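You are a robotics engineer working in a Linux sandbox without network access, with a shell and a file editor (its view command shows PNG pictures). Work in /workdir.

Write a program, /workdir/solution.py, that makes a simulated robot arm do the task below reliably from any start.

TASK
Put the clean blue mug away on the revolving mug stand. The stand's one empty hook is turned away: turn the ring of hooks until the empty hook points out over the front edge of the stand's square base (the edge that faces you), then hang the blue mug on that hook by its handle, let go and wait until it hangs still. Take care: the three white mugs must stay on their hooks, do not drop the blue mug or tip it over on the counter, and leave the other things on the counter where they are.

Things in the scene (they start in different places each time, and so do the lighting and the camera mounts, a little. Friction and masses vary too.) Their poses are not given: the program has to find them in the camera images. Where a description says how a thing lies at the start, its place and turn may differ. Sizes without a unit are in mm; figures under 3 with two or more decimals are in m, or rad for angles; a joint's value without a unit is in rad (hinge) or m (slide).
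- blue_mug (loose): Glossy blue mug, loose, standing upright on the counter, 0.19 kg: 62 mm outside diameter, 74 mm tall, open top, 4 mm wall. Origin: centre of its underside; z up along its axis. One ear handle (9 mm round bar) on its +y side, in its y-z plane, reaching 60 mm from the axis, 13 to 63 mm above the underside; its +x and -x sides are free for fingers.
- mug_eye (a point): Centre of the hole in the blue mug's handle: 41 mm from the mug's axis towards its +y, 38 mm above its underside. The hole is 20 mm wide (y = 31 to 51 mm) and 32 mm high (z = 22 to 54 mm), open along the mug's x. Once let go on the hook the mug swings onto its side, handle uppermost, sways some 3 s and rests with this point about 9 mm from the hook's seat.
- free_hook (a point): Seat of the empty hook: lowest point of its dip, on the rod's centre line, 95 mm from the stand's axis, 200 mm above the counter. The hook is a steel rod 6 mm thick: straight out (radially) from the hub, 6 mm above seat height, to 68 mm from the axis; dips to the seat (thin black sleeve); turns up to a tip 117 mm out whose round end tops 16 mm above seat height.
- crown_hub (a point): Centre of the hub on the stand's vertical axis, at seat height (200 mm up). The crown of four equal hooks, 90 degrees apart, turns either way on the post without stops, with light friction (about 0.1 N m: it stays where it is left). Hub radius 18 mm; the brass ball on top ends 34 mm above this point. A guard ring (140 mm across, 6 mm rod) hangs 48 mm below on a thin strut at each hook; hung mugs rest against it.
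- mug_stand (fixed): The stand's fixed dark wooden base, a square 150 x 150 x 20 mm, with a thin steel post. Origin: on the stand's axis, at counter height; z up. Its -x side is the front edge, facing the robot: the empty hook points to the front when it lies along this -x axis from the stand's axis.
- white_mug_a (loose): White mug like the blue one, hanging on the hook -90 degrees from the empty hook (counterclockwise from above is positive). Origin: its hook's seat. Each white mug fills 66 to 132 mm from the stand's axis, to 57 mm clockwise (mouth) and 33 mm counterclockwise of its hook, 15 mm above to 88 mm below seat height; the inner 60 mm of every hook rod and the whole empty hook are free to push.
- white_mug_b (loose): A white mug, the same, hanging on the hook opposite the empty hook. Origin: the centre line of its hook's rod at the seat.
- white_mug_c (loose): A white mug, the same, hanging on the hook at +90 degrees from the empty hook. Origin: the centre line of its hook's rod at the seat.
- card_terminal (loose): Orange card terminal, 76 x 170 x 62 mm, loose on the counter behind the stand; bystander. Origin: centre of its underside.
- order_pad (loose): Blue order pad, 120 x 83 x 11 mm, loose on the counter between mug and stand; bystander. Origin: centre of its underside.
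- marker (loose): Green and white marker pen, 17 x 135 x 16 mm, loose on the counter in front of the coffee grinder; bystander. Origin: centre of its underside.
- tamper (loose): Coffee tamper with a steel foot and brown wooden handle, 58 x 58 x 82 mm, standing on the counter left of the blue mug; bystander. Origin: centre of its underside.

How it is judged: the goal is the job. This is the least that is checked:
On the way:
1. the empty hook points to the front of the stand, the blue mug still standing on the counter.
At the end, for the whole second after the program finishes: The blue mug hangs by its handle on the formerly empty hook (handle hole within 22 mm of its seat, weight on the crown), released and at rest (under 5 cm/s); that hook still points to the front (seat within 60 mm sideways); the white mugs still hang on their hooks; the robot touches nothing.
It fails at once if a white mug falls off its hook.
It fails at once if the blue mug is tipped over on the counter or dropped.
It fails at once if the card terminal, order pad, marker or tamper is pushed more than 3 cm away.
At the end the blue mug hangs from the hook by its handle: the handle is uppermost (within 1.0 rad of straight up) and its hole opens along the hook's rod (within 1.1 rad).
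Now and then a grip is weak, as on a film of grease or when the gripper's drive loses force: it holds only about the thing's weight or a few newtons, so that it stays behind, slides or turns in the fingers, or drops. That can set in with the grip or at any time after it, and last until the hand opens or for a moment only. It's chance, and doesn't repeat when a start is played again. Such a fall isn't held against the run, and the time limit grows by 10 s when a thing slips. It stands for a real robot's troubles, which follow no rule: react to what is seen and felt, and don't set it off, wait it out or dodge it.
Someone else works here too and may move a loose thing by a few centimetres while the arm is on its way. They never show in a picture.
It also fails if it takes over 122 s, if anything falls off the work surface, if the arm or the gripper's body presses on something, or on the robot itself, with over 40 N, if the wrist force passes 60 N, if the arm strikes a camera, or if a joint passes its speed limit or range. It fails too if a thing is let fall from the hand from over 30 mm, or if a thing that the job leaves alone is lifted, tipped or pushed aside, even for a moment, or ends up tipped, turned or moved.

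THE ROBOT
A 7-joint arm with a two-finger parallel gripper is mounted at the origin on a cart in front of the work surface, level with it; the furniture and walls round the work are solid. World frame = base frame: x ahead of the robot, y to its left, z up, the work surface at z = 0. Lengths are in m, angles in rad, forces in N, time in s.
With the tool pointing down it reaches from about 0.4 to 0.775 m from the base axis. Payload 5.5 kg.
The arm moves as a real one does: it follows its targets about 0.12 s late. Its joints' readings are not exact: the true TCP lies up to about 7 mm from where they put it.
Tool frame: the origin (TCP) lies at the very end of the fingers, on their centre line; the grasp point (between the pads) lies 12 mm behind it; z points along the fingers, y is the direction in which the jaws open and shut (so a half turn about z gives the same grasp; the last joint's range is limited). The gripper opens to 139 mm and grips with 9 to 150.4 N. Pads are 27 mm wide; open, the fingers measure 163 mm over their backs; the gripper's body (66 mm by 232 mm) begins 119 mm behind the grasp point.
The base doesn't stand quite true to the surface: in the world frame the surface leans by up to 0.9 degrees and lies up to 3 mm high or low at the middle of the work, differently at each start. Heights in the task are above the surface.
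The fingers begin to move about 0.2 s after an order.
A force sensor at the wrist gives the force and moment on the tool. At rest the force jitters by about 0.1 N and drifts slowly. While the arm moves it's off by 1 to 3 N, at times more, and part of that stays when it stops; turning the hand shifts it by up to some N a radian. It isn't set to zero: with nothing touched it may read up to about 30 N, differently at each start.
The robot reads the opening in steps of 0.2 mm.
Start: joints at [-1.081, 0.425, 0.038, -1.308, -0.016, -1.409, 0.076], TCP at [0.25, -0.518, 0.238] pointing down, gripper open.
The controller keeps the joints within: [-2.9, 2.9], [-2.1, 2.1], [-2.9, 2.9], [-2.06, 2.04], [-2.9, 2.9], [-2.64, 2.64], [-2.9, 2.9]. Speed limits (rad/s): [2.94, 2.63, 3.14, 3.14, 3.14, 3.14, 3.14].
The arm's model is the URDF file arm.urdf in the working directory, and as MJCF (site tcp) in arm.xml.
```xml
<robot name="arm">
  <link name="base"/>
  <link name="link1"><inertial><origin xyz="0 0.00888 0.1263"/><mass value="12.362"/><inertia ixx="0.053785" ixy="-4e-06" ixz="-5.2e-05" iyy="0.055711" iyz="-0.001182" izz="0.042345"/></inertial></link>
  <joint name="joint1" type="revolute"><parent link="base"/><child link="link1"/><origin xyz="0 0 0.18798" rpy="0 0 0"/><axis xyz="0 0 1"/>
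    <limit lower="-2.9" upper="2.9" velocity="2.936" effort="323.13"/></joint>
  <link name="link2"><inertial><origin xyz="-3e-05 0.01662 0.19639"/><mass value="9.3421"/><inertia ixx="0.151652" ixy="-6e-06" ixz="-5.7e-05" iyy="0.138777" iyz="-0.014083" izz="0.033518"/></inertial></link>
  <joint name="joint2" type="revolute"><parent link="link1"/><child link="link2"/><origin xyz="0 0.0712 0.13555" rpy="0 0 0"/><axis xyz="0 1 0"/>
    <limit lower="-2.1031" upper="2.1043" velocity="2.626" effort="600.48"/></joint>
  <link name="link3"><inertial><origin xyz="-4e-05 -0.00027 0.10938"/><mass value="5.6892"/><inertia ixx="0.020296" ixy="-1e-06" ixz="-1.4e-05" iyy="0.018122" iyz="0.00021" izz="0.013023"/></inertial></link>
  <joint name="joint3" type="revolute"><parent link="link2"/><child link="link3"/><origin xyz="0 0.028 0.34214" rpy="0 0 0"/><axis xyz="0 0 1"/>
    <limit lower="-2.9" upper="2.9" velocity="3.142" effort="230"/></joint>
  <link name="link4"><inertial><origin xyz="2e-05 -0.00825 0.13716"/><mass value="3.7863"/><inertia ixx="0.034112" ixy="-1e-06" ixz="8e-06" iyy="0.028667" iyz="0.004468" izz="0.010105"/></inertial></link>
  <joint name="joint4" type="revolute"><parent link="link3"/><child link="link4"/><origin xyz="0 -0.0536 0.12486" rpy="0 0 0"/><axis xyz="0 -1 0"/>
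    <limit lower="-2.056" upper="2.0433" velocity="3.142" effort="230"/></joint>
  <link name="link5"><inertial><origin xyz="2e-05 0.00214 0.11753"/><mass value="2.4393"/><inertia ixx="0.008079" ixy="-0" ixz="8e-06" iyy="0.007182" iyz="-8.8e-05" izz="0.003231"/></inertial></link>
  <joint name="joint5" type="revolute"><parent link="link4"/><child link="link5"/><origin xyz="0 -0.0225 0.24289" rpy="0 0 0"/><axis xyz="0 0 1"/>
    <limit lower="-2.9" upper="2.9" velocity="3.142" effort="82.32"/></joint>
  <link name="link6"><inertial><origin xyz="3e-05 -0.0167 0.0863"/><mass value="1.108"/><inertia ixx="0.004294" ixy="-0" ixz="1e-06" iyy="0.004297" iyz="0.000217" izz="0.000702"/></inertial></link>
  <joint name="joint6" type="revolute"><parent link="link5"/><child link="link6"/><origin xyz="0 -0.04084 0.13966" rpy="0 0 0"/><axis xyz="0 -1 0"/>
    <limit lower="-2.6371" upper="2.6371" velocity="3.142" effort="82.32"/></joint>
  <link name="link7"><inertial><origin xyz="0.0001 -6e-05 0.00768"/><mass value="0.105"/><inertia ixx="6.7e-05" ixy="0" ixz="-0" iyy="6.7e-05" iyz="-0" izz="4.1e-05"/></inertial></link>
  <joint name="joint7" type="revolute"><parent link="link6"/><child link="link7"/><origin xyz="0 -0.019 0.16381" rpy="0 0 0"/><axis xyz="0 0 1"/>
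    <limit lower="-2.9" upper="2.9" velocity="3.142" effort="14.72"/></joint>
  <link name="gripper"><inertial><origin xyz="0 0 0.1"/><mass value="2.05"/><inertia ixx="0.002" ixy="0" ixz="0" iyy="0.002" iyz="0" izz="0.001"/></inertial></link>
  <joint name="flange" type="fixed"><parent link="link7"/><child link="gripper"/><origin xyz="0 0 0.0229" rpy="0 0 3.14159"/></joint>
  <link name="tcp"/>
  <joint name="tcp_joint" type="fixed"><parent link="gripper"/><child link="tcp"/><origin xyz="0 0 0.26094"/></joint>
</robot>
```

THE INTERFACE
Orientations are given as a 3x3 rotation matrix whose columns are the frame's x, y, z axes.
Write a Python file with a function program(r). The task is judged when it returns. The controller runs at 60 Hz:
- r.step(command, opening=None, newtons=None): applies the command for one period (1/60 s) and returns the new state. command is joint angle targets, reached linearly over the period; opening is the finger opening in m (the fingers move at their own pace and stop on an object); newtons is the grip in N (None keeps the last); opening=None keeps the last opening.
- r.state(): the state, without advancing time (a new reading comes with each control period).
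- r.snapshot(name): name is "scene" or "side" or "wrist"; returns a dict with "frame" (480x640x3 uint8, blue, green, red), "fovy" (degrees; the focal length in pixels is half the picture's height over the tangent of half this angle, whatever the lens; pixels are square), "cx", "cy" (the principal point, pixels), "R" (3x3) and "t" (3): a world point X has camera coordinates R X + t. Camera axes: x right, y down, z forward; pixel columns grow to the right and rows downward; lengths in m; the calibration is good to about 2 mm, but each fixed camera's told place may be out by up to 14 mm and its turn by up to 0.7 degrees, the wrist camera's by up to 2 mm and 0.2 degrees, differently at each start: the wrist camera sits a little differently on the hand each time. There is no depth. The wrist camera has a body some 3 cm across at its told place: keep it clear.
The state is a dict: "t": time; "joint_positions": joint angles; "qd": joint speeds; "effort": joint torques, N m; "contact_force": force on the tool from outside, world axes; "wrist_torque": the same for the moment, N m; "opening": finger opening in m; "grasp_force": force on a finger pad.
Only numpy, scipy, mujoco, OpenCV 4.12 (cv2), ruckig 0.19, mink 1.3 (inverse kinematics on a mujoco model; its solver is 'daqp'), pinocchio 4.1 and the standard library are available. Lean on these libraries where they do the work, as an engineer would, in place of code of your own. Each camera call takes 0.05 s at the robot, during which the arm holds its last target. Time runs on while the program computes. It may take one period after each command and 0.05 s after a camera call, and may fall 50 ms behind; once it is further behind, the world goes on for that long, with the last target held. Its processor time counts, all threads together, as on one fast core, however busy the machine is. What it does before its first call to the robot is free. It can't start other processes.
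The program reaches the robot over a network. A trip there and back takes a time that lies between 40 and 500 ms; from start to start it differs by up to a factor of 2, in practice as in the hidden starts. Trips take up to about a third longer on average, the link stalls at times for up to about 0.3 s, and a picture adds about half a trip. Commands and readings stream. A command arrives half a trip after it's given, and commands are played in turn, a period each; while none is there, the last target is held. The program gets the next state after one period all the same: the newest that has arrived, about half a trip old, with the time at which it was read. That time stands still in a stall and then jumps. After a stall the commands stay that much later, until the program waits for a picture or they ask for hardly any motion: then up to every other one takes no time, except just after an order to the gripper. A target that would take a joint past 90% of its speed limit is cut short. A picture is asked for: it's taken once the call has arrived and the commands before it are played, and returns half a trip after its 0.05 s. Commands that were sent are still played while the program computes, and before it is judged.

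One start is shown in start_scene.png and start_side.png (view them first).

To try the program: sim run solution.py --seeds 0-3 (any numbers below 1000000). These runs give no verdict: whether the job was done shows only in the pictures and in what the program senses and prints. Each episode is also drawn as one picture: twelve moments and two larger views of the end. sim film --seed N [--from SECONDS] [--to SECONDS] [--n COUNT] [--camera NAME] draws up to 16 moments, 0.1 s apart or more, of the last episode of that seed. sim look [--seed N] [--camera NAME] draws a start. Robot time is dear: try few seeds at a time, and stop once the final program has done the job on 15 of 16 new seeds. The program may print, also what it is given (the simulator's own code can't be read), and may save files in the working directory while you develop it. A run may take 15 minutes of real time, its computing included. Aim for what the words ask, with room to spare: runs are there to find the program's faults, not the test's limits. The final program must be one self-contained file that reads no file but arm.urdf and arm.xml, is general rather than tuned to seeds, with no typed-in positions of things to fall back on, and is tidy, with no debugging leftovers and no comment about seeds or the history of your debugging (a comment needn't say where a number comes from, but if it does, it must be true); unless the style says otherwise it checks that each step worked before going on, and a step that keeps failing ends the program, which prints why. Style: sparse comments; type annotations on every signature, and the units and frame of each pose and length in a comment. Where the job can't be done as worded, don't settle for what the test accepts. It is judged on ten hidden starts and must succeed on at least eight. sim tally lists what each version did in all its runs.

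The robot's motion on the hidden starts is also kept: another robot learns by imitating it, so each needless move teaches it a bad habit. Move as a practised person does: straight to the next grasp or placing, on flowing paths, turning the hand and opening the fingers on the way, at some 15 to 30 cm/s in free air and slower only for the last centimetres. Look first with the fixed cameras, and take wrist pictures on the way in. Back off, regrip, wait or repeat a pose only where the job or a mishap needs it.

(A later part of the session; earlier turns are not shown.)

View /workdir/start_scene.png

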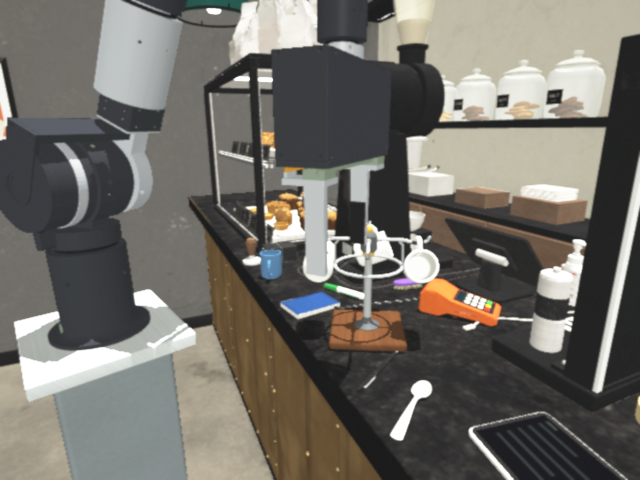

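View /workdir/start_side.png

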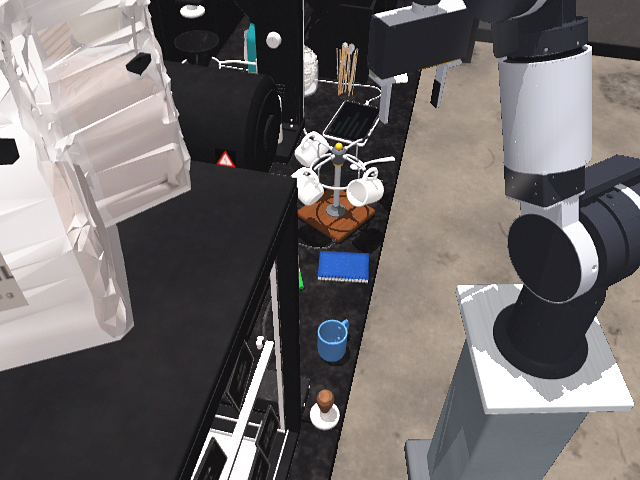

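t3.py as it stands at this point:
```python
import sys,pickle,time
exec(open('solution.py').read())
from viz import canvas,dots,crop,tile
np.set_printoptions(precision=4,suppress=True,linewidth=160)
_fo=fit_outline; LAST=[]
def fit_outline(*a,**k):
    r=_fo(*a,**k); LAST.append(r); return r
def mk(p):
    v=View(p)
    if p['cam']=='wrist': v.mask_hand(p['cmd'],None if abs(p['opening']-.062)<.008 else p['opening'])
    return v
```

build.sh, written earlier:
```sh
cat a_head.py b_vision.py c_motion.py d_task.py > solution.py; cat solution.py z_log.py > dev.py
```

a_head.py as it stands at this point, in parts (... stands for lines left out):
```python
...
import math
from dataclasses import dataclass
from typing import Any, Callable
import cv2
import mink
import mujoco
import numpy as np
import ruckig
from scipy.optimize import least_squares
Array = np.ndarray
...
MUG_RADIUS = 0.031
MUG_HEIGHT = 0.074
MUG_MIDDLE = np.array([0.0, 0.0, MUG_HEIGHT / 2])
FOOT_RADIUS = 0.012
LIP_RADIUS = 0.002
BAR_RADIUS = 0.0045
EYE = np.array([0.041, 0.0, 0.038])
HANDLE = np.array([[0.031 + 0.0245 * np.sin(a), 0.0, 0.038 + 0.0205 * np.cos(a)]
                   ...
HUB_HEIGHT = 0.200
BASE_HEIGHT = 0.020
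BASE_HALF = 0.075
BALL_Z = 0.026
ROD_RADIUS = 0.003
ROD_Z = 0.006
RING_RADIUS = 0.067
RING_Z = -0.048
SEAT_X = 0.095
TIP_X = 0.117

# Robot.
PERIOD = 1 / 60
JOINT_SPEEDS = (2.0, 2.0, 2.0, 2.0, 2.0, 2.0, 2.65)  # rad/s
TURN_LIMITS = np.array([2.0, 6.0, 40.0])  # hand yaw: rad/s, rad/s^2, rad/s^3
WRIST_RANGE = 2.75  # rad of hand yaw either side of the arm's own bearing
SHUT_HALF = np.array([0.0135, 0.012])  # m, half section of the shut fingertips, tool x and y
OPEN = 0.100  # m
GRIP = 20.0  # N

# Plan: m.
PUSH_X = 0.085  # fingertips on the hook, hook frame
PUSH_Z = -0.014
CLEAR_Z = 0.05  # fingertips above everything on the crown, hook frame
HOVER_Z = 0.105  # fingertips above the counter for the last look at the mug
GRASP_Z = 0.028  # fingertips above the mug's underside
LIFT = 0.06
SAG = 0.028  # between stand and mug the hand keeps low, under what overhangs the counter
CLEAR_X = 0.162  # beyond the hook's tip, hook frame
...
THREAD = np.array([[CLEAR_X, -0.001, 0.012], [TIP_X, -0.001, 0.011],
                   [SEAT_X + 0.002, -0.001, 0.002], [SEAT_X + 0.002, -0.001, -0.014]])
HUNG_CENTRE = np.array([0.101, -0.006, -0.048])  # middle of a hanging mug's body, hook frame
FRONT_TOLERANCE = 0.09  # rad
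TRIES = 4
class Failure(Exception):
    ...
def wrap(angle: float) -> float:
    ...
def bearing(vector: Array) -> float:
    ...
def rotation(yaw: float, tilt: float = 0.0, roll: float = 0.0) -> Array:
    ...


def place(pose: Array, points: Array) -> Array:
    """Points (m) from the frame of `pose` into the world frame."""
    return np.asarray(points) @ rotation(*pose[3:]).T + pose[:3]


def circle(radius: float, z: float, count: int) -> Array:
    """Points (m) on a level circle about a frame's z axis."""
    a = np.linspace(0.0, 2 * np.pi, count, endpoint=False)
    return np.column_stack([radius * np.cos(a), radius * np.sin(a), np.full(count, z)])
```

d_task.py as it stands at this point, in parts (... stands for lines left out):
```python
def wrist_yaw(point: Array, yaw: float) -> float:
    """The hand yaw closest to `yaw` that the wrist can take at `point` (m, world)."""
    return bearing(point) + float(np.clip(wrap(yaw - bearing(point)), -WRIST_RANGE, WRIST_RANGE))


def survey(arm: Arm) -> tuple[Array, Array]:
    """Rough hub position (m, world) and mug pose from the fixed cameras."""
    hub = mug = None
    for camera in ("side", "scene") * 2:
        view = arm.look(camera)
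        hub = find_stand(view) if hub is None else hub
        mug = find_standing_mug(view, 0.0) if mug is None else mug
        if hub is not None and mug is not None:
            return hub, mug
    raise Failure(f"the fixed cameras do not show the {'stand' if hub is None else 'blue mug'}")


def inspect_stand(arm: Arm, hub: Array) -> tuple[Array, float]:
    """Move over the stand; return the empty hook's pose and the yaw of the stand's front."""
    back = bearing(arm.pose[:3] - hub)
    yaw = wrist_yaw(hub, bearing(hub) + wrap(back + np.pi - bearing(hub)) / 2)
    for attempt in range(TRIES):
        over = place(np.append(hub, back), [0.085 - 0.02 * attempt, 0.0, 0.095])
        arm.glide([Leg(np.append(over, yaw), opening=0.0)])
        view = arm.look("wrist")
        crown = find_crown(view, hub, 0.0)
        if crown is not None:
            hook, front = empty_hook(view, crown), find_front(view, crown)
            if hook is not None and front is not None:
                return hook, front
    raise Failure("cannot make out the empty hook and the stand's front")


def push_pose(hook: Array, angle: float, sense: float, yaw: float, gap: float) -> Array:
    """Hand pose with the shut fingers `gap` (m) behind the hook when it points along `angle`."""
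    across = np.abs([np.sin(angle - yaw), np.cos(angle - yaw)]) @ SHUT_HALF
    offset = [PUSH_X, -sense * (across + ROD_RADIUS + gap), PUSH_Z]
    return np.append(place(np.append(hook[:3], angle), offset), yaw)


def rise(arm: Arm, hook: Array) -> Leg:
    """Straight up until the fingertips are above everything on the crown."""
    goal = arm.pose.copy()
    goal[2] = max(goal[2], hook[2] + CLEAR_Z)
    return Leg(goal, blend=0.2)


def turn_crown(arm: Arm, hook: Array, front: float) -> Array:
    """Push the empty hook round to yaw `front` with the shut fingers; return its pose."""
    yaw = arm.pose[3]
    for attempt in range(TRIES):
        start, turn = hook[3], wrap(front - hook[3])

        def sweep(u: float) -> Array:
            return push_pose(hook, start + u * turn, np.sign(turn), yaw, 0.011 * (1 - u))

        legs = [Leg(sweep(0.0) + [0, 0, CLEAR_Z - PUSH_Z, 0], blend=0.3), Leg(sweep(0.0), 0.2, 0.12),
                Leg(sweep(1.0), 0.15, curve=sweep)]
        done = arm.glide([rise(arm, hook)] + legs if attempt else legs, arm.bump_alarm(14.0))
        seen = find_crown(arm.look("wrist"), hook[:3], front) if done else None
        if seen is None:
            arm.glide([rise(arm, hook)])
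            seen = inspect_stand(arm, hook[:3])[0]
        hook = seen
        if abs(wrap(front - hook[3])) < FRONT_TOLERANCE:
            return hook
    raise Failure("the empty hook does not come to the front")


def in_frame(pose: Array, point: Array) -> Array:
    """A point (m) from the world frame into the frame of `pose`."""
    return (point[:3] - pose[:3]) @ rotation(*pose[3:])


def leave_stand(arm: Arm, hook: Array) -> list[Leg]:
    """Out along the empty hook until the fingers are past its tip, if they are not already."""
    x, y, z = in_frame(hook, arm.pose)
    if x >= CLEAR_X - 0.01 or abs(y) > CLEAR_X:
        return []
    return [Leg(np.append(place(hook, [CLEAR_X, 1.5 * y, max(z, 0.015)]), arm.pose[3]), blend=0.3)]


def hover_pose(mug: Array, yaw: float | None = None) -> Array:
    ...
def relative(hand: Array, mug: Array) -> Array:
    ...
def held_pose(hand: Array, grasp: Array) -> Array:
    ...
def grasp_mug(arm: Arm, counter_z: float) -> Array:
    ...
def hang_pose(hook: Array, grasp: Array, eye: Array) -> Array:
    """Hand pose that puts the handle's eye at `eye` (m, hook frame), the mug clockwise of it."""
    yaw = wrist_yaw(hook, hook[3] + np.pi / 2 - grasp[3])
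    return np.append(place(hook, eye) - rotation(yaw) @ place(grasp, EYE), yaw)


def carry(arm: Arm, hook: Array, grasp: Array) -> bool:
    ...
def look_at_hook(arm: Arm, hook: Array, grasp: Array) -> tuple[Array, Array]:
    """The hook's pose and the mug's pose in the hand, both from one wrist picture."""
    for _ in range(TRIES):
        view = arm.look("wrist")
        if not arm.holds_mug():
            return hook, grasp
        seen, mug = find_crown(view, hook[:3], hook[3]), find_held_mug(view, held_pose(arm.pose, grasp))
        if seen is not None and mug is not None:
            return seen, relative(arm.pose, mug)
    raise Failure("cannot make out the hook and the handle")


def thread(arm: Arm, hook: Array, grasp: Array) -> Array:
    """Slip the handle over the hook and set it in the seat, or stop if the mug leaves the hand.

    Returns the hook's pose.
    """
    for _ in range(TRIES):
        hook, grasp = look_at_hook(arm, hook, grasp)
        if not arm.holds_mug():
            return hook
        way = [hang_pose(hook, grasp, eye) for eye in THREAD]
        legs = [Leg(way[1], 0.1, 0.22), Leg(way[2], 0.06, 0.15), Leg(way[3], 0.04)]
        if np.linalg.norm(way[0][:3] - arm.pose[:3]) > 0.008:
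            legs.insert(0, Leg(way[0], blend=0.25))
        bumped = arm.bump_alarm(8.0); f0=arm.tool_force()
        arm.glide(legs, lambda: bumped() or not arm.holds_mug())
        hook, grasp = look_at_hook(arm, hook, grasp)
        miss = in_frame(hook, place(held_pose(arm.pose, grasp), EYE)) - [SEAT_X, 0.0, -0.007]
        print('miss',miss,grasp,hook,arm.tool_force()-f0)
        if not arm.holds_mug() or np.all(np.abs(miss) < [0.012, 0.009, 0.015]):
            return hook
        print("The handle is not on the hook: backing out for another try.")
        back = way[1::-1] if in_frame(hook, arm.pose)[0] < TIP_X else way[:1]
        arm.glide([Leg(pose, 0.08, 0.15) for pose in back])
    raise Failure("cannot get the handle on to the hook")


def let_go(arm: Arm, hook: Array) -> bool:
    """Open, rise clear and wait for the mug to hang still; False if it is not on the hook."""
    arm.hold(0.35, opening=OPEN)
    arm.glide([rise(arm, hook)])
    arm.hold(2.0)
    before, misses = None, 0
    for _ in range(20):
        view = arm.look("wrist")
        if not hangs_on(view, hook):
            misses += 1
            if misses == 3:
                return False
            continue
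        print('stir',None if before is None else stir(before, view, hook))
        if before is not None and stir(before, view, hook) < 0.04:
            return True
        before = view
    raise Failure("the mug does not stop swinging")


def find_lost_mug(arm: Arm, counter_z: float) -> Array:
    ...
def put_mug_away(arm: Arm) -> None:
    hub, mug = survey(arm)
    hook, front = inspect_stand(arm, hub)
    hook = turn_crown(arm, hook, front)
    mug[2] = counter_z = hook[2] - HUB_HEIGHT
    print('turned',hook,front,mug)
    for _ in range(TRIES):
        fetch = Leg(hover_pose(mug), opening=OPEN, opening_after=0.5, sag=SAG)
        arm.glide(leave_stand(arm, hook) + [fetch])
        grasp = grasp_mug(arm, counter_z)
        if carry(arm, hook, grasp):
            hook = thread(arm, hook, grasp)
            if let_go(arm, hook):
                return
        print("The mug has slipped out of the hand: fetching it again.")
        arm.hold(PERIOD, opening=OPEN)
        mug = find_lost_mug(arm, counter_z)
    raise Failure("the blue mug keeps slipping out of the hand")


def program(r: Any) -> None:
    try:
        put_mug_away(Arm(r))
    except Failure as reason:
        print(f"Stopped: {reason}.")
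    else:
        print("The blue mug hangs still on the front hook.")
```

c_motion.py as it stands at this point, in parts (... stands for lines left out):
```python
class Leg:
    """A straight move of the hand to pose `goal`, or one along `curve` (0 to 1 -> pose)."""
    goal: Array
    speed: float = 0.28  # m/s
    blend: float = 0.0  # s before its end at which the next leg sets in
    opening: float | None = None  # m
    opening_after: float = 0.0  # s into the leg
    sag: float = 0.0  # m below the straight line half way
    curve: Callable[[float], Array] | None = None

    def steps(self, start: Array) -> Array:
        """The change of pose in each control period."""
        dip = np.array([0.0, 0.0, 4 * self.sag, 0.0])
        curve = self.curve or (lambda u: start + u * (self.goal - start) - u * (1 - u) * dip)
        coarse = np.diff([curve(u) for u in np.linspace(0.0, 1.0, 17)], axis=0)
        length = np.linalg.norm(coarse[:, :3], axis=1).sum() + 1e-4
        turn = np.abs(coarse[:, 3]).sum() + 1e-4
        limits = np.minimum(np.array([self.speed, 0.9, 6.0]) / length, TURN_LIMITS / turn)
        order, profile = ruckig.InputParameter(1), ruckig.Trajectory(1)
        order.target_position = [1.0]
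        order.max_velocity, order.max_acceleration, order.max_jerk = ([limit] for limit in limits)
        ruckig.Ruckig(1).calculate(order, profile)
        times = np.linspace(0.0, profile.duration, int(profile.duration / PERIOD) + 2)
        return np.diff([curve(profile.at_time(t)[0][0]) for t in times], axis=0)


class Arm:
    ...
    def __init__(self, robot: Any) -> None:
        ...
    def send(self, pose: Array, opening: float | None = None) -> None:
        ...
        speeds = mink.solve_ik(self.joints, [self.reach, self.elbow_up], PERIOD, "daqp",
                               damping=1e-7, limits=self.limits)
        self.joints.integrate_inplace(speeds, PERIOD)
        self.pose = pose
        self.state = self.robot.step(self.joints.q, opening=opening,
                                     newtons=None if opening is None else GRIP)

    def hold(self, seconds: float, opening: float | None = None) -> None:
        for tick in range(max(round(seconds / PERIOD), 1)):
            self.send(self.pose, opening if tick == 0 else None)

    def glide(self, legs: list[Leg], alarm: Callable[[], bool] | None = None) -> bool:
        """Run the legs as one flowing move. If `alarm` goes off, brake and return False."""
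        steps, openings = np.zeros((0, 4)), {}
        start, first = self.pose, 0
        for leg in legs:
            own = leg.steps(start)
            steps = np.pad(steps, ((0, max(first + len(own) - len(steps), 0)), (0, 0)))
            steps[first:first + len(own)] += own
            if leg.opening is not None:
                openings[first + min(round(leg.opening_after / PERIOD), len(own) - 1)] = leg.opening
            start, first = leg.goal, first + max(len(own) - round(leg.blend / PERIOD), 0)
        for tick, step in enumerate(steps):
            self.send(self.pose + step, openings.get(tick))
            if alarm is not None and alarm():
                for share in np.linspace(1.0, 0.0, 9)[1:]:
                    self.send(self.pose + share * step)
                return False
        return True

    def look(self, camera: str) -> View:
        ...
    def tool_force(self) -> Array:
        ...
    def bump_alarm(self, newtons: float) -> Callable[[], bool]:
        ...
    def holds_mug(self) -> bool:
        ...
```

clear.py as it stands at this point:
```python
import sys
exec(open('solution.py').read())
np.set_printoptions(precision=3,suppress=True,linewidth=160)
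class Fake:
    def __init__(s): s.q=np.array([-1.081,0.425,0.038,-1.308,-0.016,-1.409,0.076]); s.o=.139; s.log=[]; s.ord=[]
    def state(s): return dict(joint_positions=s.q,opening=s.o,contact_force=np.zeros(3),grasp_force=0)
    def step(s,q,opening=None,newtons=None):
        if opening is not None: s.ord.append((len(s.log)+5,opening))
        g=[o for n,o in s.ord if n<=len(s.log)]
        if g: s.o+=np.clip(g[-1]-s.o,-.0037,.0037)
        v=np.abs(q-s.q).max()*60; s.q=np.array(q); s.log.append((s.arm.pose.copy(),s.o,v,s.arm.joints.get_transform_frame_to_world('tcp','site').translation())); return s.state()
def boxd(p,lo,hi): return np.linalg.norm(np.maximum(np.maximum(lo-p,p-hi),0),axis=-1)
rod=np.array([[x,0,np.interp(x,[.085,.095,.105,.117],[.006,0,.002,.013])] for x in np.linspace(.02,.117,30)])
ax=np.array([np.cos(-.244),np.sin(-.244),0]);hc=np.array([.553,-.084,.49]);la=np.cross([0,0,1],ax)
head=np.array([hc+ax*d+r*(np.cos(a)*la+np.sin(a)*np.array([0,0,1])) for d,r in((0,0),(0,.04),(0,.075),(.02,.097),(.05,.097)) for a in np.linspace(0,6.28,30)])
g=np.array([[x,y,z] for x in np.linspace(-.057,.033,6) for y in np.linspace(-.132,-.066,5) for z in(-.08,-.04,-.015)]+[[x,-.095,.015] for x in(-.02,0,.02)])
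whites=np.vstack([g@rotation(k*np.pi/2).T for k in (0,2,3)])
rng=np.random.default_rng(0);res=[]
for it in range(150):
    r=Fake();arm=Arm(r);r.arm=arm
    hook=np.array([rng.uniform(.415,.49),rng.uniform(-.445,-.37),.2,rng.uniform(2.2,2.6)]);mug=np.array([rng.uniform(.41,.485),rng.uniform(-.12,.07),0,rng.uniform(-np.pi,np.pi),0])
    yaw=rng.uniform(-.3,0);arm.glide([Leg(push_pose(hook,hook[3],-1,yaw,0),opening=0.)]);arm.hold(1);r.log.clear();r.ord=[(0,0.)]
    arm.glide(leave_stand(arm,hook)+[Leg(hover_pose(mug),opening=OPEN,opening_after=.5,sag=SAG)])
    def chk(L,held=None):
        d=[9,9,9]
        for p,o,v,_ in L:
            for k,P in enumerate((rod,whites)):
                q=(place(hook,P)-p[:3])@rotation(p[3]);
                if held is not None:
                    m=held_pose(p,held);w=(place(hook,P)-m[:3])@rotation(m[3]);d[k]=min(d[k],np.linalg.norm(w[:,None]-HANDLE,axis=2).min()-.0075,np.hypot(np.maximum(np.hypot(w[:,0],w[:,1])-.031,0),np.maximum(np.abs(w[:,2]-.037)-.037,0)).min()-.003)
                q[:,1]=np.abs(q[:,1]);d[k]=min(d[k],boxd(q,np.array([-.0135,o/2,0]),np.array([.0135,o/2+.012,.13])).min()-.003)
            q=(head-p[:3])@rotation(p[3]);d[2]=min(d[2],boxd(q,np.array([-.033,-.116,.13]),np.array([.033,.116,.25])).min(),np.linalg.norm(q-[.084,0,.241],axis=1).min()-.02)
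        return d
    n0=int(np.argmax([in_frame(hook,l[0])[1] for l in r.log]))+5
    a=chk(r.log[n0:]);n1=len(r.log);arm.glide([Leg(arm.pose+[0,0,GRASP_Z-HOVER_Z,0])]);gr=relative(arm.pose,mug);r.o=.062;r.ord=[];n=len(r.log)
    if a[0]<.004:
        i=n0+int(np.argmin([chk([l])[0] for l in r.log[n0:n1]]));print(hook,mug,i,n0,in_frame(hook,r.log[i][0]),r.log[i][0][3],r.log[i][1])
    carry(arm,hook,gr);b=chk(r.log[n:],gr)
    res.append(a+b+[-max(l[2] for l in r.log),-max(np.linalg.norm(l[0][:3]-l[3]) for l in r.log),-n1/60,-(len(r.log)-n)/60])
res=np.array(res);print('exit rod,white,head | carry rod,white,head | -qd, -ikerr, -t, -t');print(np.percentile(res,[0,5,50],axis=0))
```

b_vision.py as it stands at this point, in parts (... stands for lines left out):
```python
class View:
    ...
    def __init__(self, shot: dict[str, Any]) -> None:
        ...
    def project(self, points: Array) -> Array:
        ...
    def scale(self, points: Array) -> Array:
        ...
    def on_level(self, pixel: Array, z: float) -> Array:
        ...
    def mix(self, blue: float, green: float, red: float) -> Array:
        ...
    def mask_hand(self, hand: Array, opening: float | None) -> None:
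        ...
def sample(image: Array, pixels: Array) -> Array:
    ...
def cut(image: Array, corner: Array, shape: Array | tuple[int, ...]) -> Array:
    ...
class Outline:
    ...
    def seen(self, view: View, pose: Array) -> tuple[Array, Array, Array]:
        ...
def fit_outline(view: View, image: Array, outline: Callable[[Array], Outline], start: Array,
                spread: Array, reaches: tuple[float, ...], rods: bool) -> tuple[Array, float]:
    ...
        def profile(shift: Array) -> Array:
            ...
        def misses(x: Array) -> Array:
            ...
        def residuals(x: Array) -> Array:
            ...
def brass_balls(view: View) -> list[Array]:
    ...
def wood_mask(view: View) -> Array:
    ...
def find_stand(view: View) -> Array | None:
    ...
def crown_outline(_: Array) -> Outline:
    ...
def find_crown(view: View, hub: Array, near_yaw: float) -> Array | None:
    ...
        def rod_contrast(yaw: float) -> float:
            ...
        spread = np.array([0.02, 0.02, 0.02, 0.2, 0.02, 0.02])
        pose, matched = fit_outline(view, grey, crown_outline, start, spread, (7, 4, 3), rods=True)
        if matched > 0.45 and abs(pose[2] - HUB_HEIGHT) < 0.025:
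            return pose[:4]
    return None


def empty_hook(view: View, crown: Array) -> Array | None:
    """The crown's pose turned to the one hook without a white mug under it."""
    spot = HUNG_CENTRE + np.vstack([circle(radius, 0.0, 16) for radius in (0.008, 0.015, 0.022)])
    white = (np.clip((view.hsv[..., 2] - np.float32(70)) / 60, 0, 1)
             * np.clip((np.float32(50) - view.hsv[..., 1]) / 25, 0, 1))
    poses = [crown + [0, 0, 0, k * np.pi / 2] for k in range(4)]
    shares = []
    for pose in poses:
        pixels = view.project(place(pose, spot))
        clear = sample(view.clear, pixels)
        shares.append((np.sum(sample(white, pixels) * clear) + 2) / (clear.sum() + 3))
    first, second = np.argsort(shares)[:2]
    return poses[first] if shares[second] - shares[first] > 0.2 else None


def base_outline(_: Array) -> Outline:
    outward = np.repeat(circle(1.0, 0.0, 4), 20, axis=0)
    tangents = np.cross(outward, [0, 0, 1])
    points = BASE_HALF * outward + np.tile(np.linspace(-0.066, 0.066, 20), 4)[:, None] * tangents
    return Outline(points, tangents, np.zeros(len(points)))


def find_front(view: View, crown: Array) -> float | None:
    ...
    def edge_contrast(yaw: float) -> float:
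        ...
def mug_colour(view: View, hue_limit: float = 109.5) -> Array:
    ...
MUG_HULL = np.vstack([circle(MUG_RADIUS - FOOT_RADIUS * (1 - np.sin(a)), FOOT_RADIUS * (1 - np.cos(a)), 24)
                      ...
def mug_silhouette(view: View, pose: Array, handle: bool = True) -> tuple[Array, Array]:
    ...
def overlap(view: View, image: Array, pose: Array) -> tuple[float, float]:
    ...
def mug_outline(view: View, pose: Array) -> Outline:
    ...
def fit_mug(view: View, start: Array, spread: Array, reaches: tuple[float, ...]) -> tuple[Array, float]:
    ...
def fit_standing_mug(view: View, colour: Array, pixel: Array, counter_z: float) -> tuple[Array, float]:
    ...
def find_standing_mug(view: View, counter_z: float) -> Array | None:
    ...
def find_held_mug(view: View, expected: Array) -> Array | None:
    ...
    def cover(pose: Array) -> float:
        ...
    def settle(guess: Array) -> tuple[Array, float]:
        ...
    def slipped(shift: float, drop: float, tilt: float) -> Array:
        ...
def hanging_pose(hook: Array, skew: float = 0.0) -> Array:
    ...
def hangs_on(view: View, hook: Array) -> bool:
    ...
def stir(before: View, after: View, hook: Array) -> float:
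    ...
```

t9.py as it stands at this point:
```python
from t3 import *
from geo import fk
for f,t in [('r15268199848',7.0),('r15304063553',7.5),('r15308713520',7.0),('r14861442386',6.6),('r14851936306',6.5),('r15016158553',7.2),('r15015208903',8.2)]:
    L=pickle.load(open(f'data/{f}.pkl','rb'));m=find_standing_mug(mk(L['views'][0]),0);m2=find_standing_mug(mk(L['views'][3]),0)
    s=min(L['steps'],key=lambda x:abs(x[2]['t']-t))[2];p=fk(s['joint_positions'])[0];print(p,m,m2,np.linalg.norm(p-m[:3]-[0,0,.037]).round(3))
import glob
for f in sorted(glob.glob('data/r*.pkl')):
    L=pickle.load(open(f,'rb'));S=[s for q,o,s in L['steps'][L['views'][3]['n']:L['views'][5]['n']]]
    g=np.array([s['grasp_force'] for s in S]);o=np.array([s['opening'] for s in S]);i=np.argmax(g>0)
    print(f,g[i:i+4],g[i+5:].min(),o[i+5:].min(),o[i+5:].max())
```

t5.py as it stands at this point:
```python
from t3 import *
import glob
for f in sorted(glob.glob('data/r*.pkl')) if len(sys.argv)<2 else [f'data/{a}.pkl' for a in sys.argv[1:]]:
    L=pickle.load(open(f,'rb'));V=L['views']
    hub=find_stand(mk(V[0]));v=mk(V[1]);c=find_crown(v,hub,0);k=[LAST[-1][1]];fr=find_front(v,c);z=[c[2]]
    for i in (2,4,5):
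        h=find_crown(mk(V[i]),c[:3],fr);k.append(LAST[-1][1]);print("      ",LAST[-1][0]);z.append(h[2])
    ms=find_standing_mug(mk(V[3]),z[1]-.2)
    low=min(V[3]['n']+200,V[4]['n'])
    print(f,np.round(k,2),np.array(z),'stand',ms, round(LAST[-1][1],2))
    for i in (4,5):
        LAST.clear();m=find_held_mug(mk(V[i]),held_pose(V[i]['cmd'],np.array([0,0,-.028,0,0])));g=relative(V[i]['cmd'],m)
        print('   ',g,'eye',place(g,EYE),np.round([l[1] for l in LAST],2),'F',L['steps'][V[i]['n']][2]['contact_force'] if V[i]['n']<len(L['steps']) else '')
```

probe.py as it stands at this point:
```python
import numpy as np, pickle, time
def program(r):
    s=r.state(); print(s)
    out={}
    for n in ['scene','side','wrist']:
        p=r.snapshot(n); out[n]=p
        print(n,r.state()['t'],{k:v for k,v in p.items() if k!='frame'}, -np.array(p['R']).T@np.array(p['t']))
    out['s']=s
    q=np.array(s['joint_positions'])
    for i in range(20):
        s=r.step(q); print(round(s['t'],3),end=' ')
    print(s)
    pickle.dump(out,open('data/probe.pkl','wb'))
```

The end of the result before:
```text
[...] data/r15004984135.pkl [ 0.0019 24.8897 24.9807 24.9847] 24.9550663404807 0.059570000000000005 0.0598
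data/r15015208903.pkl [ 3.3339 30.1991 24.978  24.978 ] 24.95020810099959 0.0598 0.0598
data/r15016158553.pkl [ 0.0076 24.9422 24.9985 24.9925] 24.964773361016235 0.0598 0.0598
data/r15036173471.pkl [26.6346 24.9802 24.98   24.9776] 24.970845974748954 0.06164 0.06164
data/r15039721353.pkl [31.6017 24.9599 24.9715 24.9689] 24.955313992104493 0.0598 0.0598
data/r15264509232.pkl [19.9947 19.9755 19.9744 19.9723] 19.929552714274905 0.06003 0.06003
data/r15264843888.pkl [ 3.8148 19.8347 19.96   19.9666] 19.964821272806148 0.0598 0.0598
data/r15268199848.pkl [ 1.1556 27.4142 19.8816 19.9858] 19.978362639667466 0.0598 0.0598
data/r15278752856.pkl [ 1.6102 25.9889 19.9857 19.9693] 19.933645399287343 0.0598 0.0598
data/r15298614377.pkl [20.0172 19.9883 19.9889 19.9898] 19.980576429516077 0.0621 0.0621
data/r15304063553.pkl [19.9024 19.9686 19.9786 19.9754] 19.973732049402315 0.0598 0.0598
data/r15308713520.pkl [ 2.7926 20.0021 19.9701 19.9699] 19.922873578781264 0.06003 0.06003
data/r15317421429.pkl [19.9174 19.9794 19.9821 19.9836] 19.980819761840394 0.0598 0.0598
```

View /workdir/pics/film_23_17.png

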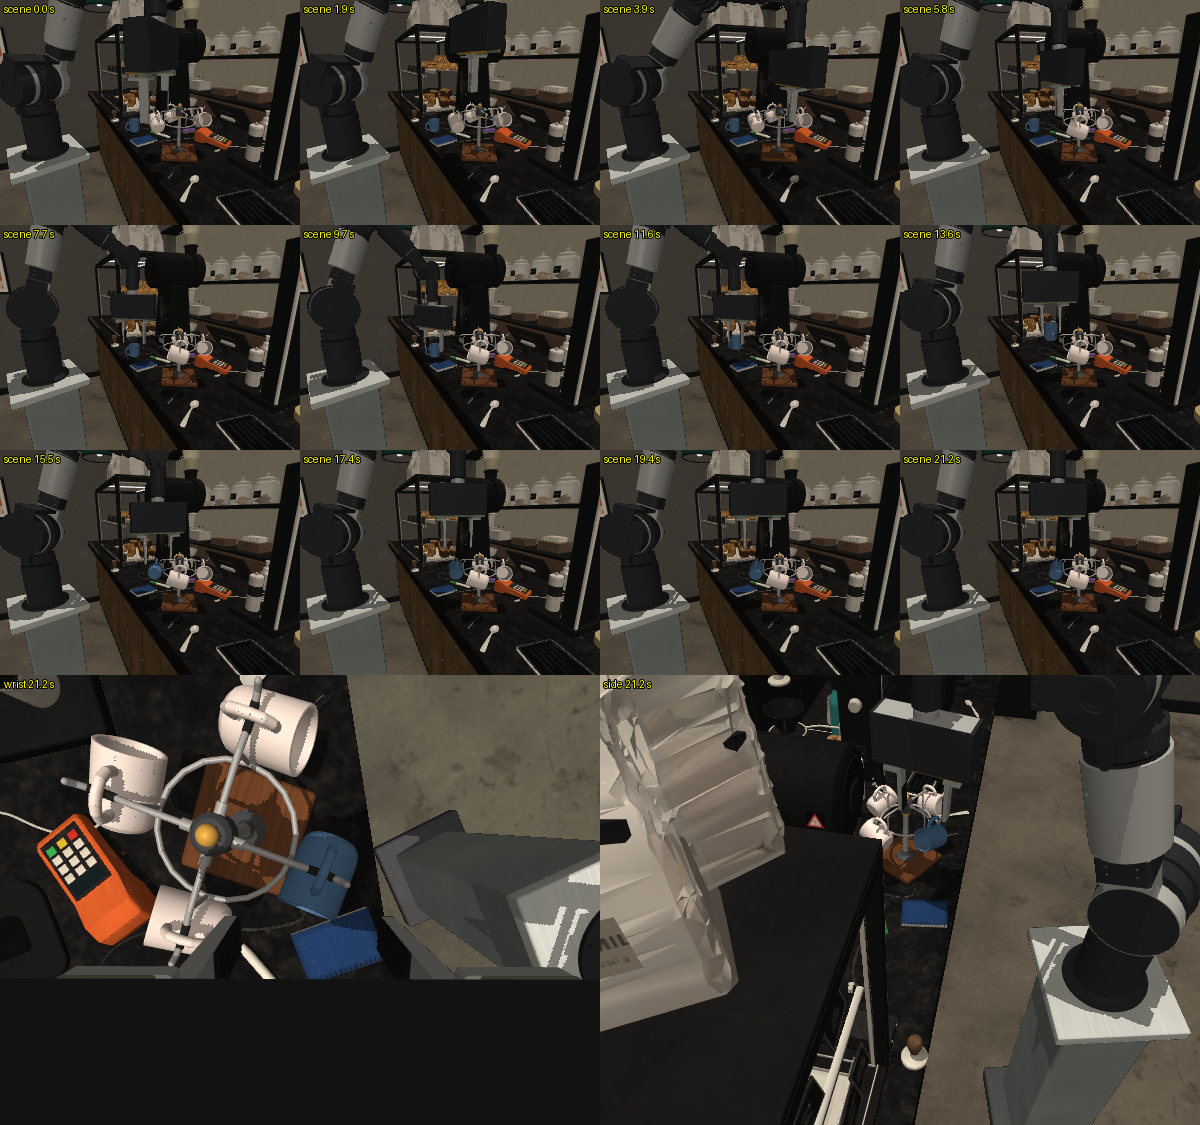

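```bash
cd /workdir; python - <<'E'
import re
s=open('a_head.py').read()
s=re.sub(r"SAG = .*\n","",s)
s=s.replace("WRIST_RANGE = 2.75  # rad of hand yaw either side of the arm's own bearing","WRIST_RANGE = 2.83  # rad of hand yaw either side of the arm's heading\nWRIST_OFFSET = 0.0367  # m, the wrist lies to the right of the arm's heading")
s=s.replace("OPEN = 0.100  # m","OPEN = 0.100  # m, to take the mug\nRELEASE = 0.088  # m, to let go between the white mugs")
s=s.replace('''def circle(''','''def in_frame(pose: Array, point: Array) -> Array:
    """A point (m) from the world frame into the frame of `pose`."""
    return (point[:3] - pose[:3]) @ rotation(*pose[3:])


def circle(''')
open('a_head.py','w').write(s)
s=open('c_motion.py').read()
s=s.replace("    sag: float = 0.0  # m below the straight line half way\n","    low: bool = False  # bow down to run level at the lower end, under what overhangs the counter\n")
s=s.replace("4 * self.sag","abs(self.goal[2] - start[2]) if self.low else 0.0")
s=s.replace('''    def glide(''','''    def wait_for(self, test: Callable[[], bool], seconds: float) -> bool:
        deadline = self.state["t"] + seconds
        while not test() and self.state["t"] < deadline:
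            self.send(self.pose)
        return test()

    def open_hand(self, opening: float) -> None:
        self.send(self.pose, opening)
        if not self.wait_for(lambda: self.state["opening"] > opening - 0.012, 3.0):
            raise Failure("the fingers do not open")

    def glide(''')
s=s.replace('''    def hold(self, seconds: float, opening: float | None = None) -> None:
        for tick in range(max(round(seconds / PERIOD), 1)):
            self.send(self.pose, opening if tick == 0 else None)
''','''    def hold(self, seconds: float) -> None:
        for _ in range(round(seconds / PERIOD)):
            self.send(self.pose)
''')
s=s.rstrip('\n')+'''

    def grips_firmly(self) -> bool:
        return self.holds_mug() and self.state["grasp_force"] > 0.5 * GRIP

'''
open('c_motion.py','w').write(s)
s=open('clear.py').read().replace("sag=SAG","low=True").replace("grasp_force=0","grasp_force=20");open('clear.py','w').write(s)
E
cat > d_task.py <<'E'

def wrist_yaw(point: Array, yaw: float, side: float | None = None) -> float:
    """The hand yaw closest to `yaw` that the wrist can take at `point` (m, world).

    If the hand is at yaw `side`, it stops at the wrist's limit where that is nearly as good as
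    going the long way round.
    """
    heading = bearing(point) + np.arcsin(WRIST_OFFSET / np.hypot(*point[:2]))
    turn = wrap(yaw - heading)
    if side is not None:
        short_way = side - heading + wrap(yaw - side)
        turn = short_way if abs(short_way) < WRIST_RANGE + 0.45 else turn
    return float(heading + np.clip(turn, -WRIST_RANGE, WRIST_RANGE))


def relative(hand: Array, mug: Array) -> Array:
    """A grasp: the mug's pose in the frame of the hand's pose (at the fingertips, z up)."""
    return np.array([*in_frame(hand, mug), wrap(mug[3] - hand[3]), mug[4]])


def held_pose(hand: Array, grasp: Array) -> Array:
    """The mug's pose in the world frame."""
    return np.array([*place(hand, grasp[:3]), hand[3] + grasp[3], grasp[4]])


def push_pose(hook: Array, angle: float, sense: float, yaw: float, gap: float) -> Array:
    """Hand pose with the shut fingers `gap` (m) behind the hook when it points along `angle`."""
    across = np.abs([np.sin(angle - yaw), np.cos(angle - yaw)]) @ SHUT_HALF
    offset = [PUSH_X, -sense * (across + ROD_RADIUS + gap), PUSH_Z]  # m, hook frame
    return np.append(place(np.append(hook[:3], angle), offset), yaw)


def hover_pose(mug: Array, side: float | None = None) -> Array:
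    """Hand pose over the mug, with the camera on the handle's side."""
    return np.array([mug[0], mug[1], mug[2] + HOVER_Z, wrist_yaw(mug, mug[3], side)])


def hang_pose(hook: Array, grasp: Array, eye: Array) -> Array:
    """Hand pose that puts the handle's eye at `eye` (m, hook frame), the mug clockwise of it."""
    yaw = wrist_yaw(hook, hook[3] + np.pi / 2 - grasp[3])
    return np.append(place(hook, eye) - rotation(yaw) @ place(grasp, EYE), yaw)


def rise(arm: Arm, hook: Array) -> Leg:
    """Straight up until the fingertips are above everything on the crown."""
    goal = arm.pose.copy()
    goal[2] = max(goal[2], hook[2] + CLEAR_Z)
    return Leg(goal, blend=0.2)


def leave_stand(arm: Arm, hook: Array) -> list[Leg]:
    """Out along the empty hook until the fingers are past its tip, if they are not already."""
    x, y, z = in_frame(hook, arm.pose)  # m, hook frame
    if x >= CLEAR_X - 0.01 or abs(y) > CLEAR_X:
        return []
    return [Leg(np.append(place(hook, [CLEAR_X, 1.5 * y, max(z, 0.015)]), arm.pose[3]), blend=0.3)]


def survey(arm: Arm) -> tuple[Array, Array]:
    """Rough hub position (m, world) and mug pose from the fixed cameras."""
    hub = mug = None
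    for camera in ("side", "scene") * 2:
        view = arm.look(camera)
        hub = find_stand(view) if hub is None else hub
        mug = find_standing_mug(view, 0.0) if mug is None else mug
        if hub is not None and mug is not None:
            return hub, mug
    raise Failure(f"the fixed cameras do not show the {'stand' if hub is None else 'blue mug'}")


def inspect_stand(arm: Arm, hub: Array) -> tuple[Array, float]:
    """Move over `hub` (m, world); return the empty hook's pose and the yaw of the stand's front."""
    back = bearing(arm.pose[:3] - hub)
    yaw = wrist_yaw(hub, bearing(hub) + wrap(back + np.pi - bearing(hub)) / 2)
    for attempt in range(TRIES):
        over = hub + rotation(back) @ [0.085 - 0.02 * attempt, 0.0, 0.095]  # m, world
        arm.glide([Leg(np.append(over, yaw), opening=0.0)])
        view = arm.look("wrist")
        crown = find_crown(view, hub, 0.0)
        if crown is not None:
            hook, front = empty_hook(view, crown), find_front(view, crown)
            if hook is not None and front is not None:
                return hook, front
    raise Failure("cannot make out the empty hook and the stand's front")


def turn_crown(arm: Arm, hook: Array, front: float) -> Array:
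    """Push the empty hook round to yaw `front` with the shut fingers; return its pose."""
    for attempt in range(TRIES):
        turn, yaw = wrap(front - hook[3]), arm.pose[3]

        def sweep(u: float) -> Array:
            return push_pose(hook, hook[3] + u * turn, np.sign(turn), yaw, 0.011 * (1 - u))

        legs = [Leg(sweep(0.0) + [0, 0, CLEAR_Z - PUSH_Z, 0], blend=0.3),
                Leg(sweep(0.0), speed=0.2, blend=0.12),
                Leg(sweep(1.0), speed=0.15, curve=sweep)]
        done = arm.glide([rise(arm, hook), *legs] if attempt else legs, arm.bump_alarm(14.0))
        view = arm.look("wrist")
        seen = find_crown(view, hook[:3], front) if done else None
        if seen is None or has_white_mug(view, seen) > 0.7:
            arm.glide([rise(arm, hook)])
            seen = inspect_stand(arm, hook[:3])[0]
        hook = seen
        if abs(wrap(front - hook[3])) < FRONT_TOLERANCE:
            return hook
    raise Failure("the empty hook does not come to the front")


def grasp_mug(arm: Arm, counter_z: float) -> Array:
    """From above the mug, take it by its sides; return the grasp. `counter_z`: m, world."""
    wider = arm.pose + np.append(rotation(arm.pose[3]) @ [-0.03, 0.0, 0.035], 0.0)
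    for _ in range(2 * TRIES):
        mug = find_standing_mug(arm.look("wrist"), counter_z)
        if mug is None:
            arm.glide([Leg(wider)])
            continue
        over = hover_pose(mug, arm.pose[3])
        if np.linalg.norm(over[:2] - arm.pose[:2]) > 0.06 or abs(over[3] - arm.pose[3]) > 0.8:
            arm.glide([Leg(over)])
            continue
        down = over + [0, 0, GRASP_Z - HOVER_Z, 0]
        if arm.glide([Leg(over, blend=0.25), Leg(down, speed=0.16)], arm.bump_alarm(10.0)):
            arm.send(arm.pose, opening=0.0)
            arm.wait_for(lambda: arm.state["opening"] < 2 * MUG_RADIUS + 0.004, 2.5)
            if arm.wait_for(arm.grips_firmly, 0.25):
                return relative(arm.pose, mug)
        print("No firm hold on the mug: trying again.")
        arm.open_hand(OPEN)
        arm.glide([Leg(over)])
    raise Failure("cannot find and grasp the blue mug")


def carry(arm: Arm, hook: Array, grasp: Array) -> bool:
    """Lift the mug and bring its handle before the hook's tip.

    False if the mug is lost on the way, or was put back because the grip weakened early on.
    """
    start = arm.pose

    def trouble() -> bool:
        early = np.linalg.norm(arm.pose[:2] - start[:2]) < 0.08
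        return not (arm.grips_firmly() if early else arm.holds_mug())

    lifted = start + [0, 0, LIFT, 0]
    if arm.glide([Leg(lifted, blend=0.3), Leg(hang_pose(hook, grasp, THREAD[0]), low=True)], trouble):
        return True
    if arm.holds_mug():
        above = np.array([start[0], start[1], arm.pose[2], start[3]])
        arm.glide([Leg(above, blend=0.15), Leg(start, speed=0.07)], arm.bump_alarm(8.0))
        arm.open_hand(OPEN)
    arm.glide([Leg(np.array([*arm.pose[:2], max(arm.pose[2], lifted[2]), arm.pose[3]]))])
    return False


def look_at_hook(arm: Arm, hook: Array, grasp: Array) -> tuple[Array, Array]:
    """The hook's pose and the grasp as it is now, both from one wrist picture."""
    for _ in range(TRIES):
        view = arm.look("wrist")
        if not arm.holds_mug():
            return hook, grasp
        seen = find_crown(view, hook[:3], hook[3])
        mug = find_held_mug(view, held_pose(arm.pose, grasp))
        if seen is not None and mug is not None:
            return seen, relative(arm.pose, mug)
    raise Failure("cannot make out the hook and the handle")


def thread(arm: Arm, hook: Array, grasp: Array) -> Array:
    """Slip the handle over the hook and into its seat, unless the mug leaves the hand first.

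    Returns the hook's pose.
    """
    way_out: list[Leg] = []
    for _ in range(2 * TRIES):
        hook, grasp = look_at_hook(arm, hook, grasp)
        x, y, z = in_frame(hook, place(held_pose(arm.pose, grasp), EYE))  # m, hook frame
        on_rod = x < TIP_X and abs(y) < 0.009 and -0.021 < z < 0.018
        if not arm.holds_mug() or (on_rod and abs(x - SEAT_X) < 0.009 and z < -0.005):
            return hook
        way = [hang_pose(hook, grasp, eye) for eye in THREAD]
        legs = [Leg(way[2], speed=0.06, blend=0.15), Leg(way[3], speed=0.04)]
        if not on_rod:
            if way_out:
                print("The handle has missed the hook: backing out.")
                arm.glide(way_out if x < TIP_X else way_out[1:])
                way_out = []
                continue
            way_out = [Leg(pose, speed=0.08, blend=0.15) for pose in (way[1], way[0])]
            legs.insert(0, Leg(way[1], speed=0.1, blend=0.22))
            if np.linalg.norm(way[0][:3] - arm.pose[:3]) > 0.01:
                legs.insert(0, Leg(way[0], blend=0.25))
        bumped = arm.bump_alarm(8.0)
        arm.glide(legs, lambda: bumped() or not arm.holds_mug())
    raise Failure("cannot get the handle on to the hook")


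def let_go(arm: Arm, hook: Array) -> bool:
    """Open, rise clear and wait for the mug to hang still; False if it is not on the hook."""
    arm.open_hand(RELEASE)
    arm.glide([rise(arm, hook)])
    arm.hold(SWAY)
    before, misses = None, 0
    for _ in range(20):
        view = arm.look("wrist")
        if not hangs_on(view, hook):
            misses += 1
            if misses == 3:
                return False
        elif before is not None and stir(before, view, hook) < 0.025:
            return True
        before = view
    raise Failure("the mug does not stop swinging")


def find_lost_mug(arm: Arm, counter_z: float) -> Array:
    """Pose of the mug after a slip. `counter_z`: m, world."""
    arm.open_hand(OPEN)
    for camera in ("wrist", "side", "scene"):
        mug = find_standing_mug(arm.look(camera), counter_z)
        if mug is not None:
            return mug
    raise Failure("the blue mug has slipped and is not to be seen standing on the counter")


def put_mug_away(arm: Arm) -> None:
    hub, mug = survey(arm)
    hook, front = inspect_stand(arm, hub)
    hook = turn_crown(arm, hook, front)
    counter_z = hook[2] - HUB_HEIGHT  # m, world
    for _ in range(TRIES):
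        mug[2] = counter_z
        fetch = Leg(hover_pose(mug, arm.pose[3]), opening=OPEN, opening_after=0.5, low=True)
        arm.glide([*leave_stand(arm, hook), fetch])
        grasp = grasp_mug(arm, counter_z)
        if carry(arm, hook, grasp):
            hook = thread(arm, hook, grasp)
            if let_go(arm, hook):
                if abs(wrap(front - hook[3])) > 4 * FRONT_TOLERANCE:
                    raise Failure("the mug hangs, but its hook has been knocked away from the front")
                return
        print("The grip has failed: fetching the mug again.")
        mug = find_lost_mug(arm, counter_z)
    raise Failure("the blue mug keeps slipping out of the hand")


def program(r: Any) -> None:
    try:
        put_mug_away(Arm(r))
    except Failure as reason:
        print(f"Stopped: {reason}.")
    else:
        print("The blue mug hangs still on the front hook.")
E
python - <<'E'
s=open('/workdir/a_head.py').read()
s=s.replace("TRIES = 4","SWAY = 1.9  # s from rising clear to the first look at the hanging mug\nTRIES = 4")
open('/workdir/a_head.py','w').write(s)
s=open('/workdir/b_vision.py').read()
a=s.index("def empty_hook");b=s.index("def base_outline")
s=s[:a]+'''def has_white_mug(view: View, hook: Array) -> float:
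    """How much (0 to 1) of the place under `hook` looks like a white mug."""
    spot = HUNG_CENTRE + np.vstack([circle(radius, 0.0, 16) for radius in (0.008, 0.015, 0.022)])
    pixels = view.project(place(hook, spot))
    saturation, value = (sample(view.hsv[..., k].astype(np.float32), pixels) for k in (1, 2))
    white = np.clip((value - 70) / 60, 0, 1) * np.clip((50 - saturation) / 25, 0, 1)
    clear = sample(view.clear, pixels)
    return float((white @ clear + 2) / (clear.sum() + 3))


def empty_hook(view: View, crown: Array) -> Array | None:
    """The crown's pose turned to the one hook without a white mug under it."""
    poses = [crown + [0, 0, 0, k * np.pi / 2] for k in range(4)]
    shares = [has_white_mug(view, pose) for pose in poses]
    first, second = np.argsort(shares)[:2]
    return poses[first] if shares[second] - shares[first] > 0.2 else None


'''+s[b:]
open('/workdir/b_vision.py','w').write(s)
E
sh build.sh; python clear.py
cat > t10.py <<'E'
from t3 import *
import glob
for f in sorted(glob.glob('data/r*.pkl')) if len(sys.argv)<2 else [f'data/{a}.pkl' for a in sys.argv[1:]]:
    L=pickle.load(open(f,'rb'));V=L['views']
    hub=find_stand(mk(V[0]));v=mk(V[1]);c=find_crown(v,hub,0);k=LAST[-1][1];fr=find_front(v,c);kf=LAST[-1][1];e=empty_hook(v,c);v2=mk(V[2]);h=find_crown(v2,c[:3],fr);k2=LAST[-1][1]
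    f4=find_front(mk(V[4]),find_crown(mk(V[4]),c[:3],fr));k4=LAST[-2][1]
    LAST.clear();find_standing_mug(mk(V[3]),h[2]-.2)
    print(f,np.round([k,kf,k2,k4],2),'turn',round(np.degrees(wrap(e[3]-fr))),'front',round(np.degrees(wrap(fr-bearing(-c)))),round(fr-(f4 or 0),3),np.round([has_white_mug(v,e+[0,0,0,k*np.pi/2]) for k in range(4)],2),round(has_white_mug(v2,h),2),np.round([l[1] for l in LAST[1::2]],2),'len',np.linalg.norm(hub-c[:3]).round(3))
if len(sys.argv)<2:
  cal=pickle.load(open('data/probe.pkl','rb'))
  for s in range(12):
    a,b=(View({**cal[n],'frame':cv2.imread(f'looks/{n}_{s}.png')}) for n in('side','scene'))
    print(s,find_stand(a),find_stand(b),find_standing_mug(a,0),find_standing_mug(b,0))
E
python t10.py
```

```text
exit rod,white,head | carry rod,white,head | -qd, -ikerr, -t, -t
[[ 0.023  0.057  0.028  0.015  0.063  0.021 -2.574 -0.    -2.667 -3.65 ]
 [ 0.025  0.078  0.034  0.025  0.073  0.032 -2.487 -0.    -2.535 -3.426]
 [ 0.033  0.095  0.049  0.026  0.085  0.055 -1.743 -0.    -2.283 -2.15 ]]
data/r14684394364.pkl [0.86 0.61 0.86 0.82] turn 93 front 5 -0.004 [0.14 0.97 0.96 0.95] 0.26 [0.96] len 0.01
data/r14851936306.pkl [0.77 0.55 0.84 0.84] turn 71 front 4 0.006 [0.16 0.97 0.95 0.93] 0.19 [0.9] len 0.011
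data/r14858254071.pkl [0.9  0.62 0.8  0.83] turn 61 front -6 0.002 [0.25 0.93 0.98 0.94] 0.06 [0.8] len 0.015
data/r14859268669.pkl [0.9  0.61 0.85 0.8 ] turn 72 front -9 -0.001 [0.21 0.94 0.95 0.93] 0.05 [0.85] len 0.009
data/r14861442386.pkl [0.91 0.56 0.79 0.72] turn 62 front -6 0.008 [0.29 0.98 0.92 0.95] 0.04 [0.89] len 0.041
data/r15004167485.pkl [0.8  0.57 0.78 0.83] turn 128 front -7 0.008 [0.13 0.97 0.94 0.94] 0.11 [0.97] len 0.008
data/r15004984135.pkl [0.89 0.66 0.85 0.82] turn 86 front -2 -0.003 [0.14 0.94 0.95 0.94] 0.07 [0.88] len 0.01
data/r15015208903.pkl [0.9  0.65 0.85 0.82] turn 136 front 4 -0.001 [0.14 0.96 0.96 0.96] 0.05 [0.86] len 0.04
data/r15016158553.pkl [0.86 0.76 0.82 0.79] turn 89 front 3 0.008 [0.12 0.95 0.96 0.92] 0.1 [0.94] len 0.032
data/r15036173471.pkl [0.78 0.65 0.77 0.73] turn 130 front -6 0.002 [0.19 0.93 0.92 0.95] 0.05 [0.82] len 0.026
data/r15039721353.pkl [0.92 0.64 0.82 0.72] turn 68 front -7 0.001 [0.27 0.95 0.97 0.97] 0.04 [0.89] len 0.018
data/r15264509232.pkl [0.85 0.62 0.77 0.87] turn 67 front -7 0.006 [0.56 0.94 0.94 0.93] 0.23 [0.8] len 0.004
data/r15264843888.pkl [0.82 0.66 0.74 0.77] turn 119 front 5 -0.004 [0.18 0.98 0.95 0.98] 0.1 [0.76] len 0.01
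data/r15268199848.pkl [0.77 0.7  0.83 0.77] turn 97 front -2 -0.001 [0.14 0.97 0.96 0.95] 0.07 [0.92] len 0.015
data/r15278752856.pkl [0.97 0.71 0.82 0.84] turn 87 front -10 0.005 [0.16 0.95 0.98 0.94] 0.08 [0.87] len 0.02
data/r15298614377.pkl [0.86 0.61 0.82 0.79] turn 110 front -2 0.003 [0.16 0.95 0.95 0.93] 0.04 [0.37 0.42 0.75] len 0.018
data/r15304063553.pkl [0.89 0.56 0.86 0.85] turn 131 front -3 0.001 [0.16 0.96 0.96 0.94] 0.09 [0.95] len 0.019
data/r15308713520.pkl [0.78 0.64 0.71 0.74] turn 107 front -8 0.014 [0.21 0.92 0.97 0.94] 0.09 [0.79] len 0.023
data/r15317421429.pkl [0.83 0.68 0.78 0.8 ] turn 103 front -9 0.011 [0.16 0.98 0.95 0.98] 0.17 [0.81] len 0.016
0 [ 0.4493 -0.4045  0.2   ] [ 0.4885 -0.4062  0.2   ] [ 0.4316 -0.0519 -0.0017  0.8965  0.    ] [ 0.445  -0.0598  0.0123  0.8997 -0.    ]
1 [ 0.4413 -0.374   0.2   ] [ 0.4391 -0.388   0.2   ] [ 0.4559  0.0388 -0.0033  2.032   0.    ] [ 0.4537  0.0568  0.012   2.0811 -0.    ]
2 [ 0.4293 -0.4335  0.2   ] [ 0.4497 -0.4283  0.2   ] [ 0.413  -0.114  -0.0049 -1.2729 -0.    ] [ 0.4358 -0.0873  0.0136 -1.2735  0.    ]
3 [ 0.3888 -0.4512  0.2   ] [ 0.386  -0.4721  0.2   ] [ 0.4296  0.034   0.0001 -2.131  -0.    ] [ 0.4421  0.0446  0.0081 -1.6407  0.    ]
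4 [ 0.4282 -0.3649  0.2   ] [ 0.4634 -0.3991  0.2   ] [ 0.4316 -0.0546 -0.0041  1.674   0.    ] [ 0.4547 -0.0272  0.0113  1.8024 -0.    ]
5 [ 0.4553 -0.4215  0.2   ] [ 0.4034 -0.4402  0.2   ] [ 0.4382 -0.0931  0.001   1.8538  0.    ] [ 0.4091 -0.1026 -0.0006  1.8321 -0.    ]
6 [ 0.4275 -0.4483  0.2   ] [ 0.3875 -0.4724  0.2   ] [ 0.4329 -0.0927 -0.0015  1.5353  0.    ] [ 0.4156 -0.0918  0.003   1.3224 -0.    ]
7 [ 0.4295 -0.3762  0.2   ] [ 0.404  -0.4159  0.2   ] [ 0.4511 -0.0091  0.0013  0.9374 -0.    ] [ 0.4182 -0.0369 -0.0025  1.018   0.    ]
8 [ 0.4032 -0.3988  0.2   ] [ 0.5662 -0.4674  0.2   ] [ 0.4279 -0.0547 -0.0011  0.2326  0.    ] [ 0.4345 -0.0357  0.0034  0.2595 -0.    ]
9 [ 0.4423 -0.4571  0.2   ] [ 0.4487 -0.4748  0.2   ] [ 0.4334 -0.041   0.0006  1.9841  0.    ] [ 0.425  -0.0612  0.0079  2.0312 -0.    ]
10 [ 0.4521 -0.4196  0.2   ] [ 0.4645 -0.424   0.2   ] [ 0.4921  0.0332 -0.0017 -2.8681  0.    ] [ 0.4958  0.0855  0.0107 -2.8876  0.    ]
11 [ 0.4321 -0.4408  0.2   ] [ 0.4174 -0.4869  0.2   ] [ 0.4476  0.0091 -0.0034 -0.9447 -0.    ] [ 0.4563  0.0084  0.0113 -0.9851  0.    ]
```

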